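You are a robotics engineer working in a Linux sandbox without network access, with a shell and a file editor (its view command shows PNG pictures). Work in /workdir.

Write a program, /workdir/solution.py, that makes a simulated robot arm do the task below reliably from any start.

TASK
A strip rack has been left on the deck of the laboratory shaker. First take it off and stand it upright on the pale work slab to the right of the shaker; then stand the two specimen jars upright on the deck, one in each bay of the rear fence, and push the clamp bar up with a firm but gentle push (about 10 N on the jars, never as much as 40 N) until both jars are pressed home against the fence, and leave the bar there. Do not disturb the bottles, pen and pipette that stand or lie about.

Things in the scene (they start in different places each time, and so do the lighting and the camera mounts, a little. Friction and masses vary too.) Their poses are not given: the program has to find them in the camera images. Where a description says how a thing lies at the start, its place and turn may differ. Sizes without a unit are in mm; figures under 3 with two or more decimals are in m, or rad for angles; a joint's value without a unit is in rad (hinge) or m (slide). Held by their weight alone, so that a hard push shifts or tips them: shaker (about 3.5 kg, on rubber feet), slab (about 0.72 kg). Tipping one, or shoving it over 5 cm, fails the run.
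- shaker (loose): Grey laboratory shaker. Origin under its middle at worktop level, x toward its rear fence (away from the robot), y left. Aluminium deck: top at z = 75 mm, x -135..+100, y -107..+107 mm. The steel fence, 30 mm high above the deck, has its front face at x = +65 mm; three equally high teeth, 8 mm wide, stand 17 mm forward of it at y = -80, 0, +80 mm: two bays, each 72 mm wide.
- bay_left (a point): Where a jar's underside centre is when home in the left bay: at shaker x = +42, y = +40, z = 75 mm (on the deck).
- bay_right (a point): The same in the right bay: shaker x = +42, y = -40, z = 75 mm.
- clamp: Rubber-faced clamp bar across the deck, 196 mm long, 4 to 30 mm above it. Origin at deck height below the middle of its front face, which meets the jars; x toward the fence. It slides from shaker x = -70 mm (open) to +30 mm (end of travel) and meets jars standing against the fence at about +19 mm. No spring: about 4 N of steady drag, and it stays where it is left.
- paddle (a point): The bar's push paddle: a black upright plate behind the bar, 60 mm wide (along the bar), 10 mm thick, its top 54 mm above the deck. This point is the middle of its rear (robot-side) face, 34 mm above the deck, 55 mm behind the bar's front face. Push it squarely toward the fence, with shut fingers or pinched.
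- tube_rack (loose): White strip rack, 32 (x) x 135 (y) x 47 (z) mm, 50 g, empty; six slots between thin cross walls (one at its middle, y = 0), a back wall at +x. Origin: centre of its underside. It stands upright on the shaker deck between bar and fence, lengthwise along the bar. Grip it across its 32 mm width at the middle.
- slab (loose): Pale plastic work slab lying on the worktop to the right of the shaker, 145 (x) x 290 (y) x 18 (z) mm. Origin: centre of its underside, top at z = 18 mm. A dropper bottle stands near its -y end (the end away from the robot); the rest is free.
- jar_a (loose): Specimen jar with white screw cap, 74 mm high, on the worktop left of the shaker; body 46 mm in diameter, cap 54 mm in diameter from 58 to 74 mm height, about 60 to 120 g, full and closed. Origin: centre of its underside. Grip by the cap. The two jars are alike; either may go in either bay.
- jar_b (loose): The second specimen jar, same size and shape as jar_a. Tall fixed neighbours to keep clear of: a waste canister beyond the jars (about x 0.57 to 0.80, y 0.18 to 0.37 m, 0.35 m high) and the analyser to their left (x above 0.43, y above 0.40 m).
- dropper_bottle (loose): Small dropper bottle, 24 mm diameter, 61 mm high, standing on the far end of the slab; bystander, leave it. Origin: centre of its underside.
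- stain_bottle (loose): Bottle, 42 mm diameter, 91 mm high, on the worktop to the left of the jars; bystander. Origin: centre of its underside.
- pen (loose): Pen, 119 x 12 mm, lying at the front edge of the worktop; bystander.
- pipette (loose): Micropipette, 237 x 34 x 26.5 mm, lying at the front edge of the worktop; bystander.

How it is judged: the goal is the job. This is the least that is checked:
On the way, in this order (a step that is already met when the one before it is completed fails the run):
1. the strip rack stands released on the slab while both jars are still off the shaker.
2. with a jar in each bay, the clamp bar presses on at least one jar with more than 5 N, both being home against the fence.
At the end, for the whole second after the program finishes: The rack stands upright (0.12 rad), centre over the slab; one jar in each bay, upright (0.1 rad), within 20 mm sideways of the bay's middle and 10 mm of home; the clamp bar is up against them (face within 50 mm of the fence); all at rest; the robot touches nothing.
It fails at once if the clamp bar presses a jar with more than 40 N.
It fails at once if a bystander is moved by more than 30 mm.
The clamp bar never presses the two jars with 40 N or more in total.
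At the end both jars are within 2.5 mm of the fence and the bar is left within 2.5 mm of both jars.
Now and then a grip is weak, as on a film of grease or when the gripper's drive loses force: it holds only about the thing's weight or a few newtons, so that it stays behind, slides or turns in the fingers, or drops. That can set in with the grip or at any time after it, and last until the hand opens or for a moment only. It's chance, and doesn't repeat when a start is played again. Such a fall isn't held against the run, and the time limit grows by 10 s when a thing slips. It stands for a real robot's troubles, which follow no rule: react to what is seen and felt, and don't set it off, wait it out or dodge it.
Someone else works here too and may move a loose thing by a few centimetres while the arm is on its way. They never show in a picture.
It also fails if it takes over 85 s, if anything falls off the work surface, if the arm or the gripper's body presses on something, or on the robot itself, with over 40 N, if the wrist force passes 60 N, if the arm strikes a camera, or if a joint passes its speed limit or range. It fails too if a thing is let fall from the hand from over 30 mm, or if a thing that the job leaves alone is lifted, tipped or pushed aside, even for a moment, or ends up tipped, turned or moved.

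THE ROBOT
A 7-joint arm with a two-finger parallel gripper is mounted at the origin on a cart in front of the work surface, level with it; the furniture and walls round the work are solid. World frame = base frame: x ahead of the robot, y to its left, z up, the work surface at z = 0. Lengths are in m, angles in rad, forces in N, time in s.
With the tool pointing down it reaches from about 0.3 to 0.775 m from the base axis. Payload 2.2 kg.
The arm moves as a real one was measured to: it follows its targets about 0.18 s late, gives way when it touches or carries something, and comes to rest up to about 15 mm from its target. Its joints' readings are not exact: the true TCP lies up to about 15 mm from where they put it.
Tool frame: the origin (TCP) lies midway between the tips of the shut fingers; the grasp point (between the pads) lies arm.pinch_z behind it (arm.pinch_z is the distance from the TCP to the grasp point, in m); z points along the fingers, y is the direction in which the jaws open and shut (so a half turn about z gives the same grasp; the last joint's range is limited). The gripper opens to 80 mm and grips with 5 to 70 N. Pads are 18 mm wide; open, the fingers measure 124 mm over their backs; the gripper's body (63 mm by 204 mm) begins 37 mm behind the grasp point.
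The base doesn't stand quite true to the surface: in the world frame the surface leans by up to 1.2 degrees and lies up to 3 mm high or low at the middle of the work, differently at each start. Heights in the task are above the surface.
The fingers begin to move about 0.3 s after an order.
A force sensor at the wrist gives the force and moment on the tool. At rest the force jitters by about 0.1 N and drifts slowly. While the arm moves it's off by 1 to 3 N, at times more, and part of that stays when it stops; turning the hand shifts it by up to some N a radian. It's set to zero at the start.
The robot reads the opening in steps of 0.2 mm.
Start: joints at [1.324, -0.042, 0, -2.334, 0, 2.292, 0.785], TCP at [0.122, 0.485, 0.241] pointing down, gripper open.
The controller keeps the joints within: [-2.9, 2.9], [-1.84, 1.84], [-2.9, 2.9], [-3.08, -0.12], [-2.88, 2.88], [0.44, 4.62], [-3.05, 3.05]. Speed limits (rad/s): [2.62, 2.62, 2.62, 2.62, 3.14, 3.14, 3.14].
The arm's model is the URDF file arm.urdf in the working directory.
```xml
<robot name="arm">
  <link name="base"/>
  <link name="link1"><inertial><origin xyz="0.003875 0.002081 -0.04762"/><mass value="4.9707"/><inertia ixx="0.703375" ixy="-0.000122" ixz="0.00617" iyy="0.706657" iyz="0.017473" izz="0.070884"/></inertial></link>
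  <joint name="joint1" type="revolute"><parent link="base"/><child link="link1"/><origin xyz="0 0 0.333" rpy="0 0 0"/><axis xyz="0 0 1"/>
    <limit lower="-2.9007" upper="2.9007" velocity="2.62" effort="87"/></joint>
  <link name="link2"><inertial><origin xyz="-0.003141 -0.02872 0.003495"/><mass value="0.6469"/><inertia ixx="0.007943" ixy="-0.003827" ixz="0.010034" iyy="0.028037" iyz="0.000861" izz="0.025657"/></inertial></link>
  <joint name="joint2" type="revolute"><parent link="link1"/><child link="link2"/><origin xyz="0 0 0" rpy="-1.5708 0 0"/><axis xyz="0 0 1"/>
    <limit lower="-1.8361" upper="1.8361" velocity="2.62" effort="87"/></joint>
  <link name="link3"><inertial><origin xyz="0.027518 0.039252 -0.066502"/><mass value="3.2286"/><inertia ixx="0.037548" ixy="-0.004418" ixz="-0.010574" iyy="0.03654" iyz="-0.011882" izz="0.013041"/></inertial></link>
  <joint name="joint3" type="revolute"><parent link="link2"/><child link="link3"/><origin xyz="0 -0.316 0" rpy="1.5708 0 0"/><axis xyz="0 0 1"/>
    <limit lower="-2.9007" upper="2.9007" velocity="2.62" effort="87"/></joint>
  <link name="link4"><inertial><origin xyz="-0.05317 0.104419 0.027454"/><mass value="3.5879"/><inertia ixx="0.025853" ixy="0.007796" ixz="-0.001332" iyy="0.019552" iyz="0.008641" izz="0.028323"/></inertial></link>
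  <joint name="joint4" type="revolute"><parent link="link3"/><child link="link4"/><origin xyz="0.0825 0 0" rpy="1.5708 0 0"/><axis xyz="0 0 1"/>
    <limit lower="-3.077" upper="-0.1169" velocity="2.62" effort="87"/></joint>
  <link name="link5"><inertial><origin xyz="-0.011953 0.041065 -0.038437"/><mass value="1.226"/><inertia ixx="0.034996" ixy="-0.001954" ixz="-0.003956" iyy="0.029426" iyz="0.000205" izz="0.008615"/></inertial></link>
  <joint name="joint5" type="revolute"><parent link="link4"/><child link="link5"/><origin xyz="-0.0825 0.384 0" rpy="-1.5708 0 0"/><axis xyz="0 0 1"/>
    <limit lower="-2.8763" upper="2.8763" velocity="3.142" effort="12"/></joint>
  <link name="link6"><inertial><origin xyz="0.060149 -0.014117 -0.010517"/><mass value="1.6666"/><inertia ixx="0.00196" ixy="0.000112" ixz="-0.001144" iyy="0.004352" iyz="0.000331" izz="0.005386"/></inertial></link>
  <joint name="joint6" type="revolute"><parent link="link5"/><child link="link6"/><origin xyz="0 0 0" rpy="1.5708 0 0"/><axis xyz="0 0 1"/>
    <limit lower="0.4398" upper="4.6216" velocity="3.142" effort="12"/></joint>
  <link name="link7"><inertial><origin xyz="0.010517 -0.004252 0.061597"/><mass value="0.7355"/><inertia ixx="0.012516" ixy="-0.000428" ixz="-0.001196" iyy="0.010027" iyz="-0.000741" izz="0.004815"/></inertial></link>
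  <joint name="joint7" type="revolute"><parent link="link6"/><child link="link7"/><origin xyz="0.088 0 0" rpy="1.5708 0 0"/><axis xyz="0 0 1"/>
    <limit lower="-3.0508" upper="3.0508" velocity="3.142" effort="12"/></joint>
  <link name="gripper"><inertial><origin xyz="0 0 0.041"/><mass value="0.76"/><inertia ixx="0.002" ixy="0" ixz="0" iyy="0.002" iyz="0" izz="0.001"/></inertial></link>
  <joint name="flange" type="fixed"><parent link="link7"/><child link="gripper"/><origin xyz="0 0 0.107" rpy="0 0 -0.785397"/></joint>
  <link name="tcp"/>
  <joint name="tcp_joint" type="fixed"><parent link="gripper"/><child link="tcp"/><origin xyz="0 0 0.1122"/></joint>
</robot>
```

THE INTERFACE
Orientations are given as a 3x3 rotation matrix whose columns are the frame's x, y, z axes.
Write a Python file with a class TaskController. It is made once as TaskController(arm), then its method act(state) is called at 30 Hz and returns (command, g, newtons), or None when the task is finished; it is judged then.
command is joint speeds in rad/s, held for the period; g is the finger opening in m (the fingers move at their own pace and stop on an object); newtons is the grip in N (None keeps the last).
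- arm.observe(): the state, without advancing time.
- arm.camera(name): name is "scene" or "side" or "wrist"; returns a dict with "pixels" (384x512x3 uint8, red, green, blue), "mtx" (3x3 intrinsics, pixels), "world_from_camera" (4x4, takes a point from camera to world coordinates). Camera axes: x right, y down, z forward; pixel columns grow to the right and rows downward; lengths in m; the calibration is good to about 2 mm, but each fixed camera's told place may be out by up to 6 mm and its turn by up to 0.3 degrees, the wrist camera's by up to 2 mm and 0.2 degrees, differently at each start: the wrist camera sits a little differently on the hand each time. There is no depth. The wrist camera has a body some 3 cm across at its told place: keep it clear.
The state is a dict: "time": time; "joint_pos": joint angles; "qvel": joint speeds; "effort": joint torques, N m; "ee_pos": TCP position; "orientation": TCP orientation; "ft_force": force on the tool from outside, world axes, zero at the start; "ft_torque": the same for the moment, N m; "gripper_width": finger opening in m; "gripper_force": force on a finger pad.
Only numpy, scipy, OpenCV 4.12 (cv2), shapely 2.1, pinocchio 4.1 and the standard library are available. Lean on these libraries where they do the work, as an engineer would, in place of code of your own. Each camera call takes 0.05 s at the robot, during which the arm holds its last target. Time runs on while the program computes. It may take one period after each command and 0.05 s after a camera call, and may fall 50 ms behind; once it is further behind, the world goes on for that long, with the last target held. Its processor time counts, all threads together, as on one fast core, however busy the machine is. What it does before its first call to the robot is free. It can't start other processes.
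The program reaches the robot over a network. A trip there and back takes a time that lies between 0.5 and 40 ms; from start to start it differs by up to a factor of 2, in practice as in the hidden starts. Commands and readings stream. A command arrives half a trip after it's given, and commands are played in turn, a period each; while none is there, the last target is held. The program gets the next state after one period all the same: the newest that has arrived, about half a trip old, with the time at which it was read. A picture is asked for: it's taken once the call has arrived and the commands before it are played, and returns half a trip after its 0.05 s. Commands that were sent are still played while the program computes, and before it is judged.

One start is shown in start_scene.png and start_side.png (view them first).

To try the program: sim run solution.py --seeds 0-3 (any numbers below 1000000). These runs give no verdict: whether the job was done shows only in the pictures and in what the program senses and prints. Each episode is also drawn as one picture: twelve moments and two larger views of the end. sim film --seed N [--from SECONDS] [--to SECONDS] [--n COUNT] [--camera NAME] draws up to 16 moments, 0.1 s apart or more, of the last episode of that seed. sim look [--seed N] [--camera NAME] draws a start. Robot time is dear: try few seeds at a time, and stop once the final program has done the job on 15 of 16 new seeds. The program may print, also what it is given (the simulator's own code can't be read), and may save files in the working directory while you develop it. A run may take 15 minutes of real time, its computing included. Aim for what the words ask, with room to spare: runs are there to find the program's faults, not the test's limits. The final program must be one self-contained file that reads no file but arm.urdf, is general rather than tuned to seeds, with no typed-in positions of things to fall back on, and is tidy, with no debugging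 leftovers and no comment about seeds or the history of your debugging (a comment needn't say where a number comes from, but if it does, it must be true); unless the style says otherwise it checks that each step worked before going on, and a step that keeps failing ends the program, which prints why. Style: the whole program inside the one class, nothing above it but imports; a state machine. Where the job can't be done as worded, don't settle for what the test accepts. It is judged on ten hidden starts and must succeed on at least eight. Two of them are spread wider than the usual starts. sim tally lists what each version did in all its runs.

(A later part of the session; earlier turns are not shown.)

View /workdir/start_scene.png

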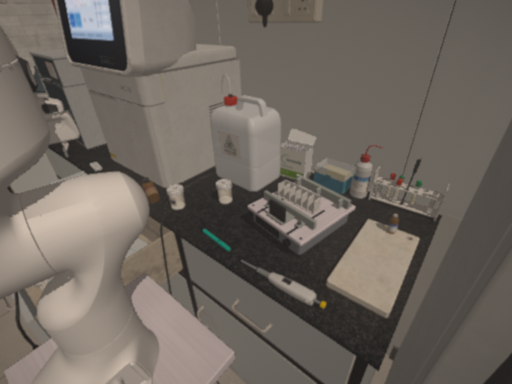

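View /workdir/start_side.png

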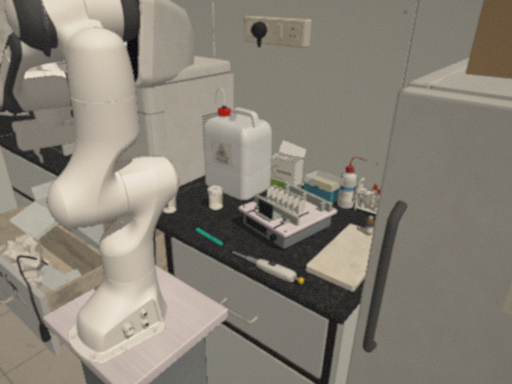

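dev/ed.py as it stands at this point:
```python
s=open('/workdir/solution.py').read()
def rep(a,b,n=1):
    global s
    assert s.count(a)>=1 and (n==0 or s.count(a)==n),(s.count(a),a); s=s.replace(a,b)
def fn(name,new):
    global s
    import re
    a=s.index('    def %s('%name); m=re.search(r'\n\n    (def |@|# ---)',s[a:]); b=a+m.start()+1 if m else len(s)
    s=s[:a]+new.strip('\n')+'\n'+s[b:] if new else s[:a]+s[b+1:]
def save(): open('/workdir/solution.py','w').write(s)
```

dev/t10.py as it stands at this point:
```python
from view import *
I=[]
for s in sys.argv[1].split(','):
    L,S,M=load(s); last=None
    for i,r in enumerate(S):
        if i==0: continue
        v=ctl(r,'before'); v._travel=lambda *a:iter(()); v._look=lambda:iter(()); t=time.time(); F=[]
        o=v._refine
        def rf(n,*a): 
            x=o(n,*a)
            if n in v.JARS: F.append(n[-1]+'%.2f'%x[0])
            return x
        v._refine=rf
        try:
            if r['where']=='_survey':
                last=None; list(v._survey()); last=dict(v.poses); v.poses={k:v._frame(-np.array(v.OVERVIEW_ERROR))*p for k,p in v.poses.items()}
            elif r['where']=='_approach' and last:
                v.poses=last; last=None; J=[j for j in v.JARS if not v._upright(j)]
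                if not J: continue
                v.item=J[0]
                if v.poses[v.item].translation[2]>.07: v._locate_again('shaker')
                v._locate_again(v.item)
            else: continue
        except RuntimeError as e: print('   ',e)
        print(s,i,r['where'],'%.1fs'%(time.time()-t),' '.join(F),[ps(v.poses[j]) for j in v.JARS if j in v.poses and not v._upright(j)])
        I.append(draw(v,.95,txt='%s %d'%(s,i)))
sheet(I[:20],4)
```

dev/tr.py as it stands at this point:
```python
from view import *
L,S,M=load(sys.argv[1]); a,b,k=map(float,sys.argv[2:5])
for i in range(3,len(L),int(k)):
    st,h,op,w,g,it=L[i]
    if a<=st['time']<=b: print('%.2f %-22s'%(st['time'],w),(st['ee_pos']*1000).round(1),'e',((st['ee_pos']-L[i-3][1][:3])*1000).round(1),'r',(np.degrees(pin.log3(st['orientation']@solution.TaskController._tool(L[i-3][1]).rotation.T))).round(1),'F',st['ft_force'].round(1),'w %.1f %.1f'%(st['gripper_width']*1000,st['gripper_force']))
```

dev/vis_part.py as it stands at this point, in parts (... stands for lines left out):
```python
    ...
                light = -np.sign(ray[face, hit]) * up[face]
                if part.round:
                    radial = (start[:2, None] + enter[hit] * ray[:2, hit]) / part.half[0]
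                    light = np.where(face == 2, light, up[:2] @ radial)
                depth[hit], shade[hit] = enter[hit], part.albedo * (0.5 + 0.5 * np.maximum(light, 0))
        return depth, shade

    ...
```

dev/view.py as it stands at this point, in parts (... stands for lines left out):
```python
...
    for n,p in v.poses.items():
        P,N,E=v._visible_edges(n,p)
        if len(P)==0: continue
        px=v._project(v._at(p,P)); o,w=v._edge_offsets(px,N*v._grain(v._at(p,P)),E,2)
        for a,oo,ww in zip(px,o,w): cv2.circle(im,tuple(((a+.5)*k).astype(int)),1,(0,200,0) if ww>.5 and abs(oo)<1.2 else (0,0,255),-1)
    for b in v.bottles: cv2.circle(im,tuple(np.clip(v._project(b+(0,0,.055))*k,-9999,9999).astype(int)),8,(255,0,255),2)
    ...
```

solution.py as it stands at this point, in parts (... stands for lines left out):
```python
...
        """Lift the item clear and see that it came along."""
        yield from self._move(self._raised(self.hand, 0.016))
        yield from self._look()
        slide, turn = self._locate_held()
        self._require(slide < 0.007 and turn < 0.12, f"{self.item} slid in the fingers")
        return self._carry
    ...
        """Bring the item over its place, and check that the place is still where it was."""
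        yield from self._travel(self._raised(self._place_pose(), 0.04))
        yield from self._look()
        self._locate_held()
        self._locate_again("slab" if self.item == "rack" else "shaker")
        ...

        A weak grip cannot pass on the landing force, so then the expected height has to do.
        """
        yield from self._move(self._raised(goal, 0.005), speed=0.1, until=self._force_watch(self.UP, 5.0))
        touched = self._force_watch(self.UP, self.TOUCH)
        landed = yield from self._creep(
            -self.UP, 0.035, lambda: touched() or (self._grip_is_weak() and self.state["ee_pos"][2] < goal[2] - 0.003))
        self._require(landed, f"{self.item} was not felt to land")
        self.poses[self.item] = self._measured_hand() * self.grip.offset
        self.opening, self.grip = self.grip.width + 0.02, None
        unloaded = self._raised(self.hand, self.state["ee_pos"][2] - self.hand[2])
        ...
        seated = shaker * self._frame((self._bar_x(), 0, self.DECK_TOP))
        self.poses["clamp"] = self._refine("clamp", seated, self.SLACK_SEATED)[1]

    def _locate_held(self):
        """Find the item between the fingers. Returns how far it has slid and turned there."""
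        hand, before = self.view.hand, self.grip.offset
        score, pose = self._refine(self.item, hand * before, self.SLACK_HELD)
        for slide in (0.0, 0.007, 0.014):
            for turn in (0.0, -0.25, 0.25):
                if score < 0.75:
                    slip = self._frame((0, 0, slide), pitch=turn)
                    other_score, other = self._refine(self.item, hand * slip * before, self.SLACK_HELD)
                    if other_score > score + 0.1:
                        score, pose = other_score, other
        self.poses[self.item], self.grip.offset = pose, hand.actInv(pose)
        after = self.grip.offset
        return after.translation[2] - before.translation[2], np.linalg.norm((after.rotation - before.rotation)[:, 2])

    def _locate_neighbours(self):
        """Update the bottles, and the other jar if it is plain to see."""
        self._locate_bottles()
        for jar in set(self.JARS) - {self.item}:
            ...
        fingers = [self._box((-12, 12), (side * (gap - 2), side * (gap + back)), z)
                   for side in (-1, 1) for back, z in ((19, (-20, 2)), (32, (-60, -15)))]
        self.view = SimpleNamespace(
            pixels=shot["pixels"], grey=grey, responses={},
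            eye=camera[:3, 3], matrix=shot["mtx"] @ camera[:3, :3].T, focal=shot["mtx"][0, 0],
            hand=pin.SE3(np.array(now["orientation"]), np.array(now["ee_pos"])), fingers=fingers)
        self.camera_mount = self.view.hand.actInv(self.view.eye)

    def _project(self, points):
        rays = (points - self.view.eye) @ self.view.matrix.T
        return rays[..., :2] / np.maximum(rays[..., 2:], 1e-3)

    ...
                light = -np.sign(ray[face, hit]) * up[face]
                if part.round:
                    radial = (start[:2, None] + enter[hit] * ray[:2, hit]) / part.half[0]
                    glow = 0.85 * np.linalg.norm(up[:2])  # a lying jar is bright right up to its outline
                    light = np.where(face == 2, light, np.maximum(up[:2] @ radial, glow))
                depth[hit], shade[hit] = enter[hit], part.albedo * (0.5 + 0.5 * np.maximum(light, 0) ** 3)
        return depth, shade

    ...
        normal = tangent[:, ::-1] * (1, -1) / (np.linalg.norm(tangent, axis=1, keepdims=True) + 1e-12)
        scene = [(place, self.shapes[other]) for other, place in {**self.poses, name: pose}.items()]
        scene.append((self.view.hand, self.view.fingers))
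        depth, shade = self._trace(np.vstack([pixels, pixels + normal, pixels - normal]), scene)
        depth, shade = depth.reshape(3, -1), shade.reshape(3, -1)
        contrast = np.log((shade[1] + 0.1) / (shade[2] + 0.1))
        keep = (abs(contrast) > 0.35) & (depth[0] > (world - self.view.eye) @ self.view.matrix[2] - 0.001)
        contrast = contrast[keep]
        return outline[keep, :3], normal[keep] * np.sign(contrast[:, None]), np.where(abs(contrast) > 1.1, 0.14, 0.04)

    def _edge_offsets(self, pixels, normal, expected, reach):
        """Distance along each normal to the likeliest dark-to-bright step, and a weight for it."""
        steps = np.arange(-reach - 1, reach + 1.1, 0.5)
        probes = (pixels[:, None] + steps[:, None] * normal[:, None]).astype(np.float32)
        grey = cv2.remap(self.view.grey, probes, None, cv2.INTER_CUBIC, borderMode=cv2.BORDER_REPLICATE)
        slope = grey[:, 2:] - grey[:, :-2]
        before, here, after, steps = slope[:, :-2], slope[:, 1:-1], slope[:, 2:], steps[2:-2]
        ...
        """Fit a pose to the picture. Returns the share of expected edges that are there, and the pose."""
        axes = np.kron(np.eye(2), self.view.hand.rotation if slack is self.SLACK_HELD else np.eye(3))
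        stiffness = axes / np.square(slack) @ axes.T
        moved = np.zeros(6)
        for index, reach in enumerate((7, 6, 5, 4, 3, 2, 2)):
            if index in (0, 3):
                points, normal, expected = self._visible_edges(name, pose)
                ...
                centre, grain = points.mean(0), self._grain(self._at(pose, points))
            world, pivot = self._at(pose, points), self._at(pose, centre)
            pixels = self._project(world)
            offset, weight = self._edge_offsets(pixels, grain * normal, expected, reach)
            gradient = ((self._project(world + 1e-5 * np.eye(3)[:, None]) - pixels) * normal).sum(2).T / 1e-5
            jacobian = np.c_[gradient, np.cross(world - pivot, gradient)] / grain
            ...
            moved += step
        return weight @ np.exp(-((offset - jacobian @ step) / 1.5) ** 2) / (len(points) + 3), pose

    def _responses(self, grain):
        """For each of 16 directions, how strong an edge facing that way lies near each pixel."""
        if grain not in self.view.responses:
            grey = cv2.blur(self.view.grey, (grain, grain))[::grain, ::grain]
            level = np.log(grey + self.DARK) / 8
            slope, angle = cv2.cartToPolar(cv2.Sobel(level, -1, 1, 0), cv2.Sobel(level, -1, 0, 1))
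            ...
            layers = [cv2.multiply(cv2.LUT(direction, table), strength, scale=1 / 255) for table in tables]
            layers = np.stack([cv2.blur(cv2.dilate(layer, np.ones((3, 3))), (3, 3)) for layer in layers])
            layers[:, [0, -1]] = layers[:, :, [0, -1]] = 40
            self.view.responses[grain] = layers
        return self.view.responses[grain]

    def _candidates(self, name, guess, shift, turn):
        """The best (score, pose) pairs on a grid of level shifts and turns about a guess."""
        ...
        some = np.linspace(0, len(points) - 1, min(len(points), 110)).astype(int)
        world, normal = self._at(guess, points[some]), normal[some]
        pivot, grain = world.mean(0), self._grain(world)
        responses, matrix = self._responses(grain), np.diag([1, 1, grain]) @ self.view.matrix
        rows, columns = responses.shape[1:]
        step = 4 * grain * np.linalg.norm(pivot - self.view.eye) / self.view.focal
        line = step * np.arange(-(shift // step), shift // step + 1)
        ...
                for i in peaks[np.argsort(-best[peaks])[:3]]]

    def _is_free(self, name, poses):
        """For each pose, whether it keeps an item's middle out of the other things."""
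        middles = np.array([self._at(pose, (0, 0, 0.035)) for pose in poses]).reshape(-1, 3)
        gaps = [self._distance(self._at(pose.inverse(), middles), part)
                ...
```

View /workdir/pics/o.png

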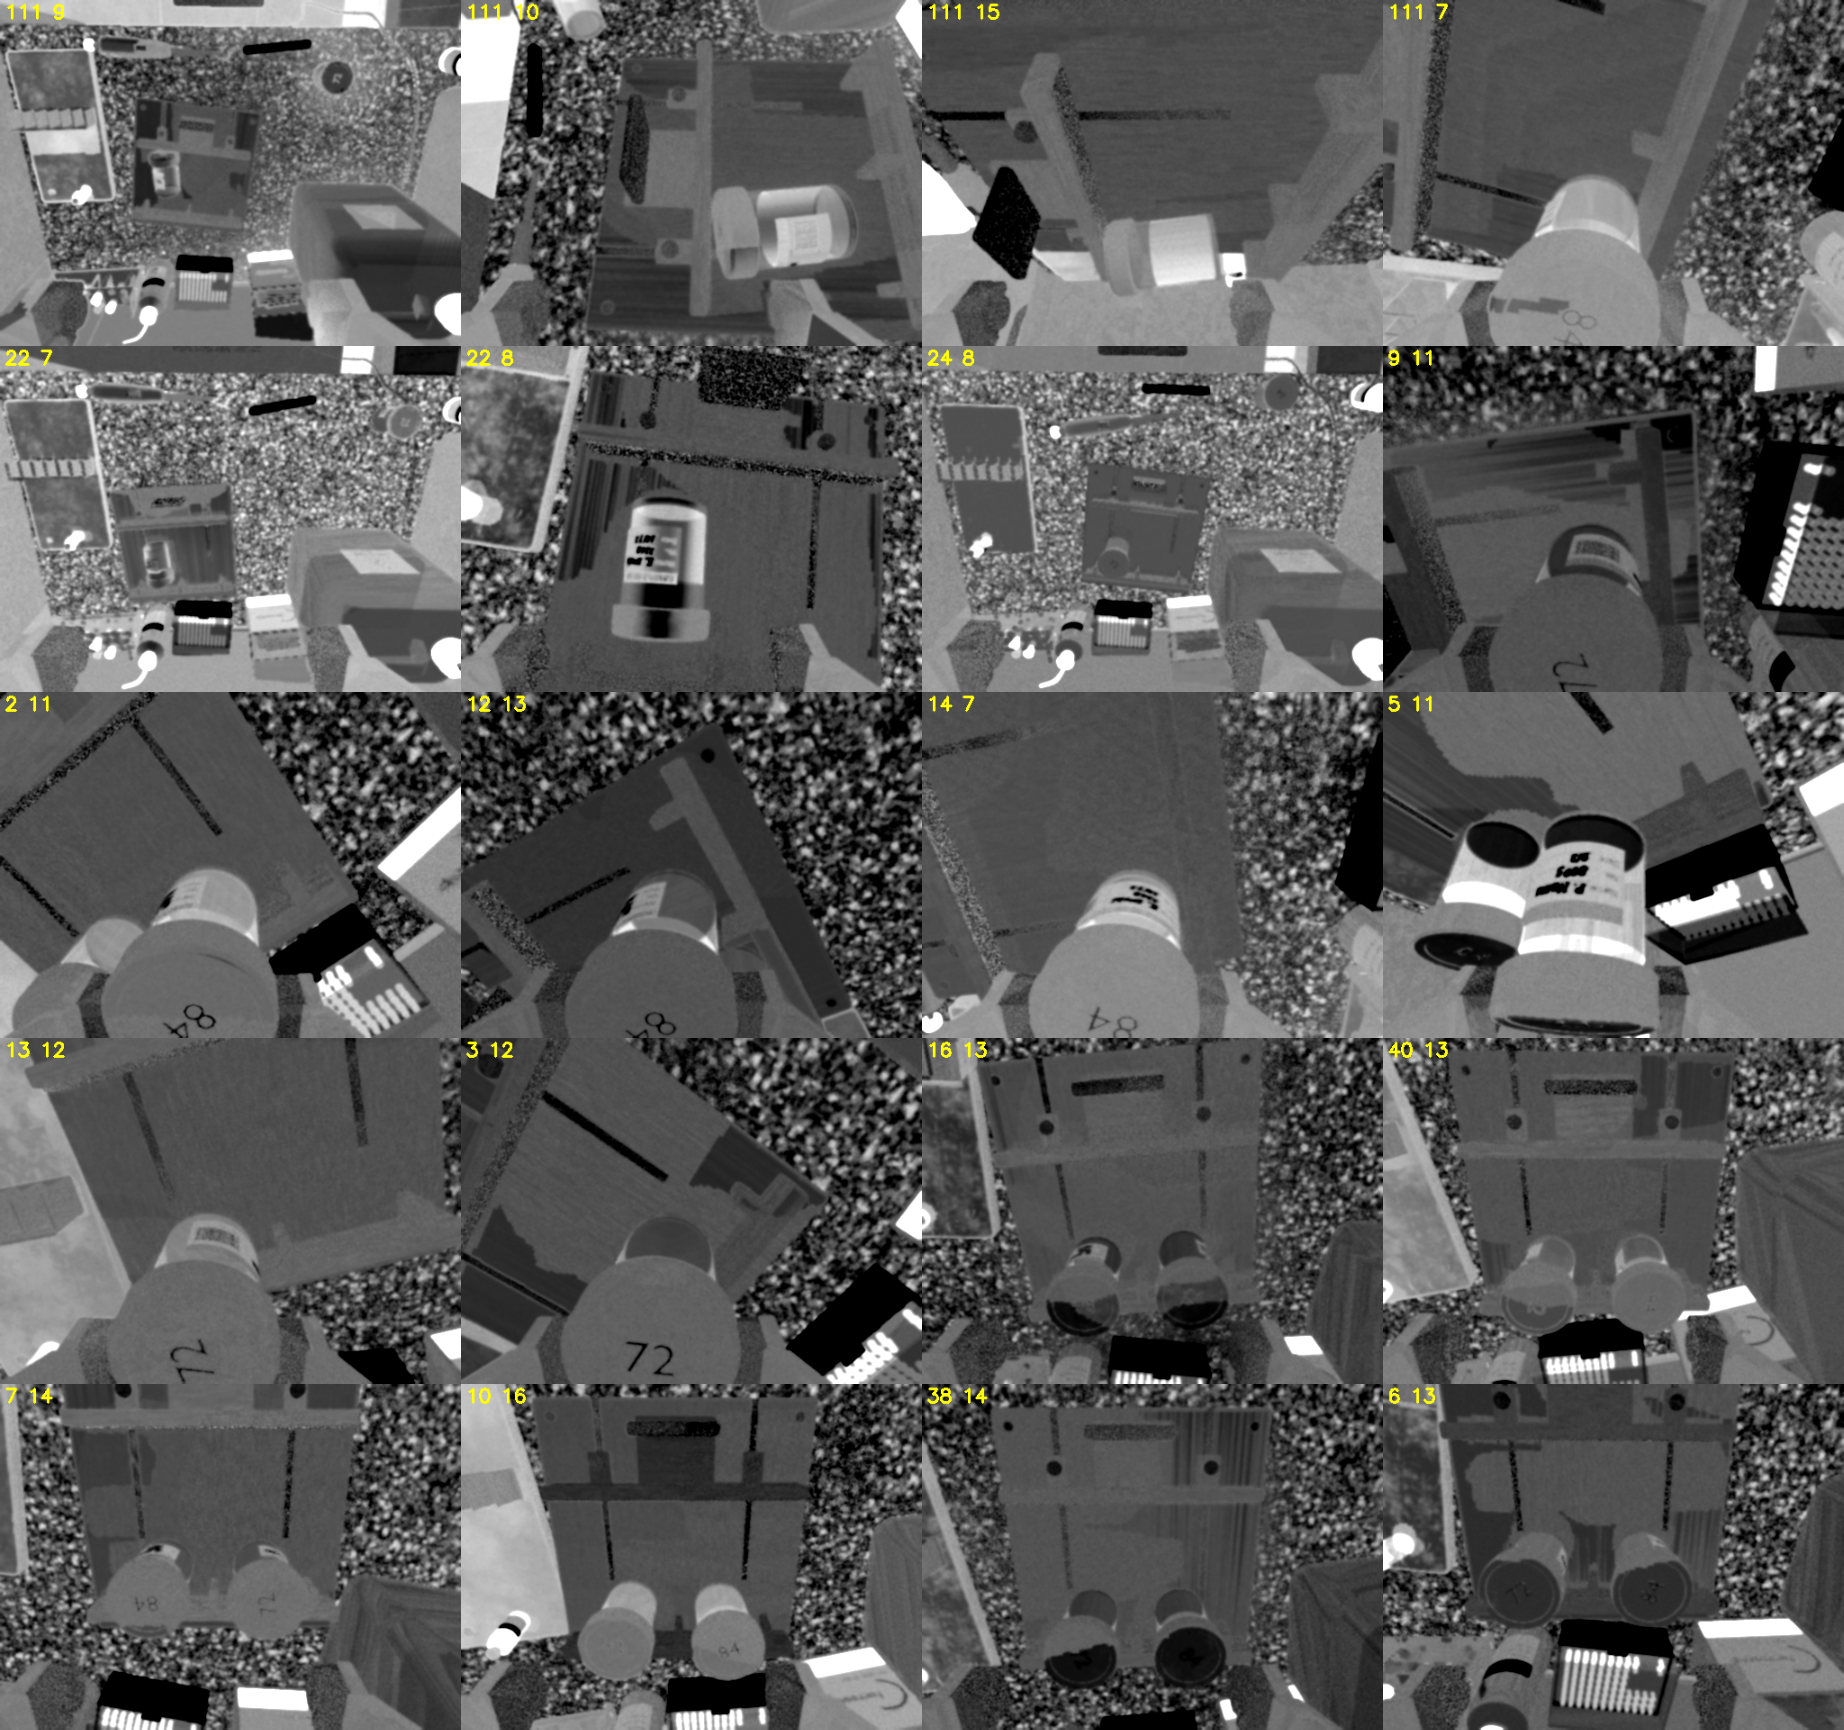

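```bash
cd /workdir/dev && export OMP_NUM_THREADS=1 && python3 - <<'EOF'
from ed import *
rep('''                    glow = 0.85 * np.linalg.norm(up[:2])  # a lying jar is bright right up to its outline
                    light = np.where(face == 2, light, np.maximum(up[:2] @ radial, glow))
''','''                    light = np.where(face == 2, light, up[:2] @ radial)
''')
rep('''            pixels=shot["pixels"], grey=grey, responses={},
''','''            pixels=shot["pixels"], grey=grey, warmth=None, responses={},
''')
rep('''    def _project(self, points):
''','''    def _shows_by_colour(self, name, pose):
        """A jar lying on the deck may be lighter or darker than the metal, but its outline is warmer in colour."""
        return name in self.JARS and pose.rotation[2, 2] < 0.5 and pose.translation[2] > self.DECK_TOP

    def _image(self, by_colour):
        """The picture's brightness, or else how yellow its light parts are."""
        view = self.view
        if by_colour and view.warmth is None:
            red, green, blue = cv2.split(cv2.GaussianBlur(view.pixels + np.float32(10), (0, 0), 0.8))
            warmth = 800 * np.log((red + green) / (2 * blue))
            light = cv2.erode(view.grey, np.ones((3, 3))) > 0.3 * np.percentile(view.grey, 95)
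            view.warmth = np.clip(80 + light * (warmth - np.percentile(warmth[light], 25)), 0, 255)
        return view.warmth if by_colour else view.grey

    def _project(self, points):
''')
rep('''        depth, shade = self._trace(np.vstack([pixels, pixels + normal, pixels - normal]), scene)
''','''        probes = np.vstack([pixels, pixels + normal, pixels - normal])
        depth, shade = self._trace(probes, scene)
        if self._shows_by_colour(name, pose):
            shade = 1.0 + np.isfinite(self._trace(probes, [(pose, self.shapes[name])])[0])
''')
rep('def _edge_offsets(self, pixels, normal, expected, reach):','def _edge_offsets(self, image, pixels, normal, expected, reach):')
rep('cv2.remap(self.view.grey, probes','cv2.remap(image, probes')
rep('''        moved = np.zeros(6)
''','''        image, moved = self._image(self._shows_by_colour(name, pose)), np.zeros(6)
''')
rep('self._edge_offsets(pixels, grain','self._edge_offsets(image, pixels, grain')
rep('def _responses(self, grain):','def _responses(self, grain, by_colour):')
rep('''        if grain not in self.view.responses:
            grey = cv2.blur(self.view.grey, (grain''','''        if (grain, by_colour) not in self.view.responses:
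            grey = cv2.blur(self._image(by_colour), (grain''')
rep('''            self.view.responses[grain] = layers
        return self.view.responses[grain]
''','''            self.view.responses[grain, by_colour] = layers
        return self.view.responses[grain, by_colour]
''')
rep('''        responses, matrix = self._responses(grain), np.diag([1, 1, grain]) @ self.view.matrix
''','''        responses = self._responses(grain, self._shows_by_colour(name, guess))
        matrix = np.diag([1, 1, grain]) @ self.view.matrix
''')
rep("whether it keeps an item's middle","whether it keeps a jar's middle")
fn('_locate_held','''    def _locate_held(self):
        """Find the item between the fingers. Returns how far it has slid and turned there.

        Only the rack is sought turned: a jar hangs far enough below the pads for its weight to keep it straight.
        """
        hand, before = self.view.hand, self.grip.offset
        score, pose = self._refine(self.item, hand * before, self.SLACK_HELD)
        for slide, turn in product((0.0, 0.007, 0.014), (0.0, -0.25, 0.25) if self.item == "rack" else (0.0,)):
            if score < 0.75:
                slip = self._frame((0, 0, slide), pitch=turn)
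                other_score, other = self._refine(self.item, hand * slip * before, self.SLACK_HELD)
                if other_score > score + 0.1:
                    score, pose = other_score, other
        self.poses[self.item], self.grip.offset = pose, hand.actInv(pose)
        after = self.grip.offset
        return after.translation[2] - before.translation[2], np.linalg.norm((after.rotation - before.rotation)[:, 2])
''')
rep('''        yield from self._move(self._raised(goal, 0.005), speed=0.1, until=self._force_watch(self.UP, 5.0))
        touched = self._force_watch(self.UP, self.TOUCH)
        landed = yield from self._creep(
            -self.UP, 0.035, lambda: touched() or (self._grip_is_weak() and self.state["ee_pos"][2] < goal[2] - 0.003))
        self._require(landed, f"{self.item} was not felt to land")
''','''        def height():
            return self.state["ee_pos"][2] - goal[2]

        def down():
            return touched() or (self._grip_is_weak() and height() < -0.003)

        landed = yield from self._move(self._raised(goal, 0.005), speed=0.1, until=self._force_watch(self.UP, 5.0))
        on_top = landed and height() > 0.016 and not self.grip.returning
        self._require(not on_top, f"{self.item} landed on something {1000 * height():.0f} mm above its place")
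        touched = self._force_watch(self.UP, self.TOUCH)
        landed = yield from self._creep(-self.UP, 0.035, down)
        self._require(landed, f"{self.item} was not felt to land")
''')
save()
EOF
sed -i 's/v._edge_offsets(px,/v._edge_offsets(v._image(v._shows_by_colour(n,p)),px,/' view.py
python3 t10.py 111,22,21,24; python3 tr.py 111 24 27 2
```

View /workdir/pics/o.png

```text
111 9 _survey 0.5s a0.87 b0.42 b0.43 b0.28 b0.28 b0.83 b0.41 b0.47 ['[ 597.8 -103.9  114.7] [ 86.5  -1.1 -88.7]']
111 10 _approach 0.3s b0.91 b0.64 b0.91 b0.91 ['[587.1 -95.5  98.7] [ 85.4  -2.8 -87.3]']
111 11 _survey 0.4s a0.87 b0.41 b0.43 b0.41 b0.17 b0.23 b0.37 b0.83 b0.41 b0.28 b0.48 ['[ 597.1 -104.4  116.1] [ 86.5  -1.1 -88.5]']
111 12 _approach 0.3s b0.91 b0.91 b0.91 ['[587.  -95.3  98.8] [ 85.4  -2.7 -87.2]']
111 13 _survey 0.4s a0.88 b0.41 b0.43 b0.25 b0.41 b0.18 b0.85 b0.42 b0.27 b0.51 ['[ 597.5 -104.5  115.2] [ 86.5  -1.1 -88.5]']
111 14 _survey 0.4s a0.88 b0.28 b0.36 b0.23 b0.27 b0.28 b0.47 b0.80 b0.54 b0.30 b0.43 b0.50 ['[ 595.6 -106.1  114.9] [ 86.5  -1.1 -89. ]']
111 15 _approach 0.2s b0.52 b0.59 b0.55 b0.52 b0.46 ['[519.5 -96.9 107.4] [86.4 -1.1 91.6]']
111 16 _survey 0.5s a0.88 b0.44 b0.45 b0.43 b0.17 b0.26 b0.46 b0.88 b0.41 b0.52 ['[ 597.7 -104.3  115.3] [ 86.5  -1.1 -88.3]']
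111 17 _survey 0.4s a0.88 b0.24 b0.26 b0.38 b0.27 b0.27 b0.46 b0.81 b0.30 b0.42 b0.51 ['[ 595.8 -106.1  114.8] [ 86.5  -1.2 -89.2]']
111 18 _approach 0.2s b0.61 b0.44 b0.57 b0.61 b0.43 ['[594.5 -92.5 108.7] [ 86.5  -1.1 -89.7]']
111 19 _survey 0.4s a0.87 b0.42 b0.42 b0.41 b0.18 b0.32 b0.43 b0.83 b0.39 b0.49 ['[ 597.3 -103.8  115.5] [ 86.6  -1.  -87.6]']
111 20 _approach 0.3s b0.91 b0.65 b0.91 ['[587.1 -95.4  98.7] [ 85.4  -2.7 -87.3]']
22 7 _survey 0.5s a0.87 b0.46 b0.29 b0.13 b0.29 b0.15 b0.25 b0.31 b0.25 b0.34 b0.20 b0.34 b0.35 b0.39 b0.46 b0.66 b0.65 b0.48 ['[ 614.1 -128.3  107.1] [85.8  0.9 95.5]']
22 8 _approach 0.1s b0.71 b0.71 b0.71 b0.76 ['[ 607.3 -120.    99.2] [85.9  2.1 97.1]']
21 7 _survey 0.4s a0.87 b0.32 b0.30 b0.29 b0.62 b0.50 b0.55 ['[382.6 107.5  23.6] [86.  -0.  73.2]']
21 8 _approach 0.0s b0.81 b0.82 b0.79 ['[375.7 126.5  29.1] [85.8 -0.  75.1]']
21 9 _survey 0.4s a0.87 b0.43 b0.24 b0.78 b0.62 b0.52 ['[362.6 108.8  21.9] [86.  -0.  72.5]']
21 10 _approach 0.1s b0.75 b0.75 b0.75 b0.53 b0.74 ['[353.3 120.5  30.8] [85.7 -0.  73. ]']
24 8 _survey 0.2s a0.90 a0.79 b0.79 []
24.02 _place/_set_down       [608.9 -97.6 187.4] e [-0.7 -0.1 -0.4] r [0.1 0.1 0. ] F [-0.1  0.  -0.9] w 52.1 35.0
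24.09 _place/_set_down       [609.  -97.6 187.4] e [-0.7 -0.1 -0.1] r [0.1 0.1 0. ] F [-0.1  0.2 -0.5] w 52.1 35.0
24.16 _place/_set_down       [609.1 -97.6 186.6] e [-0.5 -0.2  0.8] r [0.  0.1 0.1] F [-0.7  0.5  0.3] w 52.1 35.0
24.23 _place/_set_down       [609.4 -97.7 183.7] e [-0.3 -0.2  1.7] r [0.  0.  0.1] F [0.1 0.8 0.7] w 52.1 35.0
24.29 _place/_set_down       [609.5 -97.7 178.4] e [-0.1 -0.2  1.8] r [0.  0.  0.1] F [ 0.1  0.  -0.2] w 52.1 35.0
24.36 _place/_set_down       [609.6 -97.7 171.3] e [-0.1 -0.2  1. ] r [0.  0.  0.1] F [-0.9  0.8  0.1] w 52.1 35.0
24.43 _place/_set_down       [610.  -97.8 165.9] e [ 0.4 -0.3  2. ] r [-0.  -0.1  0.1] F [-10.4   2.3  19.7] w 52.1 35.0
24.49 _place/_set_down       [611.7 -98.  167.1] e [ 2.1 -0.6  8.7] r [-0.1 -0.7  0.1] F [-2.9  2.   9. ] w 52.1 35.0
24.56 _place/_set_down       [612.  -98.1 168. ] e [ 2.3 -0.7 10.5] r [-0.1 -0.8  0.1] F [0.  0.1 1.4] w 52.1 35.0
24.62 _place/_set_down       [611.4 -98.  167. ] e [ 1.7 -0.6 10.5] r [-0.1 -0.7  0.1] F [-4.2  0.7  9. ] w 52.1 35.0
24.69 _place/_set_down       [611.3 -98.  166.9] e [ 1.6 -0.6 11.4] r [-0.1 -0.7  0.1] F [-3.7  0.6  9.6] w 52.1 35.0
24.76 _place/_set_down       [611.3 -98.  166.9] e [ 1.6 -0.6 12.4] r [-0.1 -0.7  0.1] F [-3.9  0.5  9.6] w 52.1 35.0
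24.82 _place/_set_down       [611.3 -98.  166.9] e [ 1.6 -0.6 13.4] r [-0.1 -0.7  0.1] F [-3.9  0.6  9.6] w 52.1 35.0
24.89 _place/_set_down       [611.3 -98.  166.9] e [ 1.6 -0.6 14.4] r [-0.1 -0.7  0.1] F [-4.   0.7  9.6] w 52.1 35.0
24.96 _place/_set_down       [611.2 -98.  166.9] e [ 1.6 -0.6 15.3] r [-0.1 -0.7  0.1] F [-3.9  0.6 10. ] w 52.1 35.0
25.02 _place/_set_down       [611.2 -98.  166.8] e [ 1.5 -0.5 16.2] r [-0.1 -0.6  0.1] F [-4.1  0.7 10.7] w 52.1 35.0
25.09 _place/_set_down       [611.1 -98.  166.8] e [ 1.4 -0.5 17.1] r [-0.1 -0.6  0.1] F [-4.3  0.7 10.9] w 52.1 35.0
25.16 _place/_set_down       [611.  -98.  166.7] e [ 1.4 -0.5 18.1] r [-0.1 -0.6  0. ] F [-4.6  0.9 11.5] w 52.1 35.0
25.23 _place/_set_down       [611.  -98.  166.6] e [ 1.3 -0.5 19. ] r [-0.1 -0.6  0. ] F [-4.7  1.2 12. ] w 52.1 35.0
25.29 _place/_set_down       [610.9 -98.  166.6] e [ 1.3 -0.5 19.9] r [-0.1 -0.6  0. ] F [-4.9  1.1 12.4] w 52.1 35.0
25.36 _place/_set_down       [610.9 -98.  166.5] e [ 1.3 -0.5 20.9] r [-0.1 -0.6  0. ] F [-5.2  1.2 13.2] w 52.1 35.0
25.43 _place/_set_down       [610.9 -98.  166.5] e [ 1.3 -0.5 21.8] r [-0.1 -0.7  0. ] F [-5.7  1.3 14.1] w 52.1 35.0
25.49 _place/_set_down       [611.  -98.  166.5] e [ 1.3 -0.5 22.8] r [-0.1 -0.7  0. ] F [-6.1  1.5 14.8] w 52.1 35.0
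25.56 _place/_set_down       [610.9 -98.  166.4] e [ 1.3 -0.5 23.7] r [-0.1 -0.7  0. ] F [-6.4  1.5 15.6] w 52.1 35.0
25.62 _place/_set_down       [610.9 -98.  166.4] e [ 1.3 -0.5 24.7] r [-0.1 -0.7  0. ] F [-6.8  1.5 16.2] w 52.1 35.0
25.69 _place/_set_down       [610.9 -98.  166.3] e [ 1.3 -0.5 25.6] r [-0.1 -0.7  0. ] F [-7.2  1.7 17. ] w 52.1 35.0
25.76 _place/_set_down       [610.9 -98.  166.3] e [ 1.3 -0.5 26.6] r [-0.1 -0.7  0. ] F [-7.6  1.7 17.7] w 52.1 35.0
25.82 _place/_set_down       [610.9 -98.  166.3] e [ 1.3 -0.5 27.5] r [-0.1 -0.8  0. ] F [-7.9  1.9 18.5] w 52.1 35.0
25.89 _place/_set_down       [610.9 -98.  166.2] e [ 1.3 -0.5 28.5] r [-0.1 -0.8  0. ] F [-8.3  2.1 19.2] w 52.1 35.0
25.96 _place/_set_down       [610.9 -98.  166.2] e [ 1.3 -0.5 29.4] r [-0.1 -0.8  0. ] F [-8.7  2.2 19.8] w 52.1 35.0
26.02 _place/_set_down       [610.9 -98.  166.2] e [ 1.3 -0.5 30.4] r [-0.1 -0.8  0. ] F [-8.9  2.3 20.2] w 52.1 35.0
26.09 _place/_set_down       [610.9 -98.  166.2] e [ 1.3 -0.5 31.3] r [-0.1 -0.8  0. ] F [-9.3  2.4 21. ] w 52.1 35.0
26.16 _place/_set_down       [610.9 -98.  166.1] e [ 1.3 -0.5 32.3] r [-0.1 -0.8  0. ] F [-9.4  2.4 21.5] w 52.1 35.0
26.23 _place/_set_down       [610.9 -98.  166.1] e [ 1.3 -0.5 33.3] r [-0.1 -0.9  0. ] F [-9.9  2.4 22.1] w 52.1 35.0
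26.29 _place/_set_down       [610.9 -98.  166.1] e [ 1.3 -0.5 34.2] r [-0.1 -0.9  0. ] F [-10.1   2.4  22.4] w 52.1 35.0
26.36 _place/_set_down       [610.9 -98.  166.1] e [ 1.3 -0.5 35.2] r [-0.1 -0.9 -0. ] F [-10.3   2.6  22.9] w 52.1 35.0
26.43 _place/_set_down       [610.9 -98.  166. ] e [ 1.3 -0.5 36.1] r [-0.1 -0.9 -0. ] F [-10.7   2.9  23.4] w 52.1 35.0
26.49 _place/_set_down       [610.4 -97.9 165.8] e [ 0.7 -0.4 24.2] r [-0.1 -0.8 -0. ] F [-5.4  2.2 20.7] w 52.1 35.0
26.56 _place/_set_down       [607.6 -97.5 168.2] e [-2.1 -0.   2.2] r [-0.  -0.1 -0. ] F [-0.9  0.6 -3.8] w 52.1 35.0
26.62 _place/_set_down       [608.9 -97.7 175.6] e [-0.8 -0.3  9.6] r [-0.  -0.1 -0. ] F [-0.3 -0.1  1.4] w 52.1 35.0
26.69 _place/_set_down       [610.6 -98.  178.7] e [ 1.  -0.5 12.6] r [-0.1 -0.4 -0. ] F [1.1 0.1 0.4] w 52.1 35.0
26.76 _place/_set_down       [610.4 -97.9 177.6] e [ 0.7 -0.5 11.5] r [-0.  -0.3 -0. ] F [-0.8  0.3  0.3] w 55.6 0.0
26.82 _place/_set_down       [610.  -97.9 175.9] e [ 0.3 -0.4  9.8] r [-0.  -0.1 -0. ] F [-0.5 -0.  -0.4] w 61.4 0.0
26.89 _place/_set_down       [609.6 -97.8 174.4] e [-0.1 -0.4  8.4] r [-0.  0. -0.] F [-0.4  0.4  0. ] w 67.8 0.0
26.96 _place/_move           [609.4 -97.8 173.5] e [-0.3 -0.3  7.5] r [ 0.   0.1 -0. ] F [0.1 0.1 0.5] w 71.1 0.0
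```

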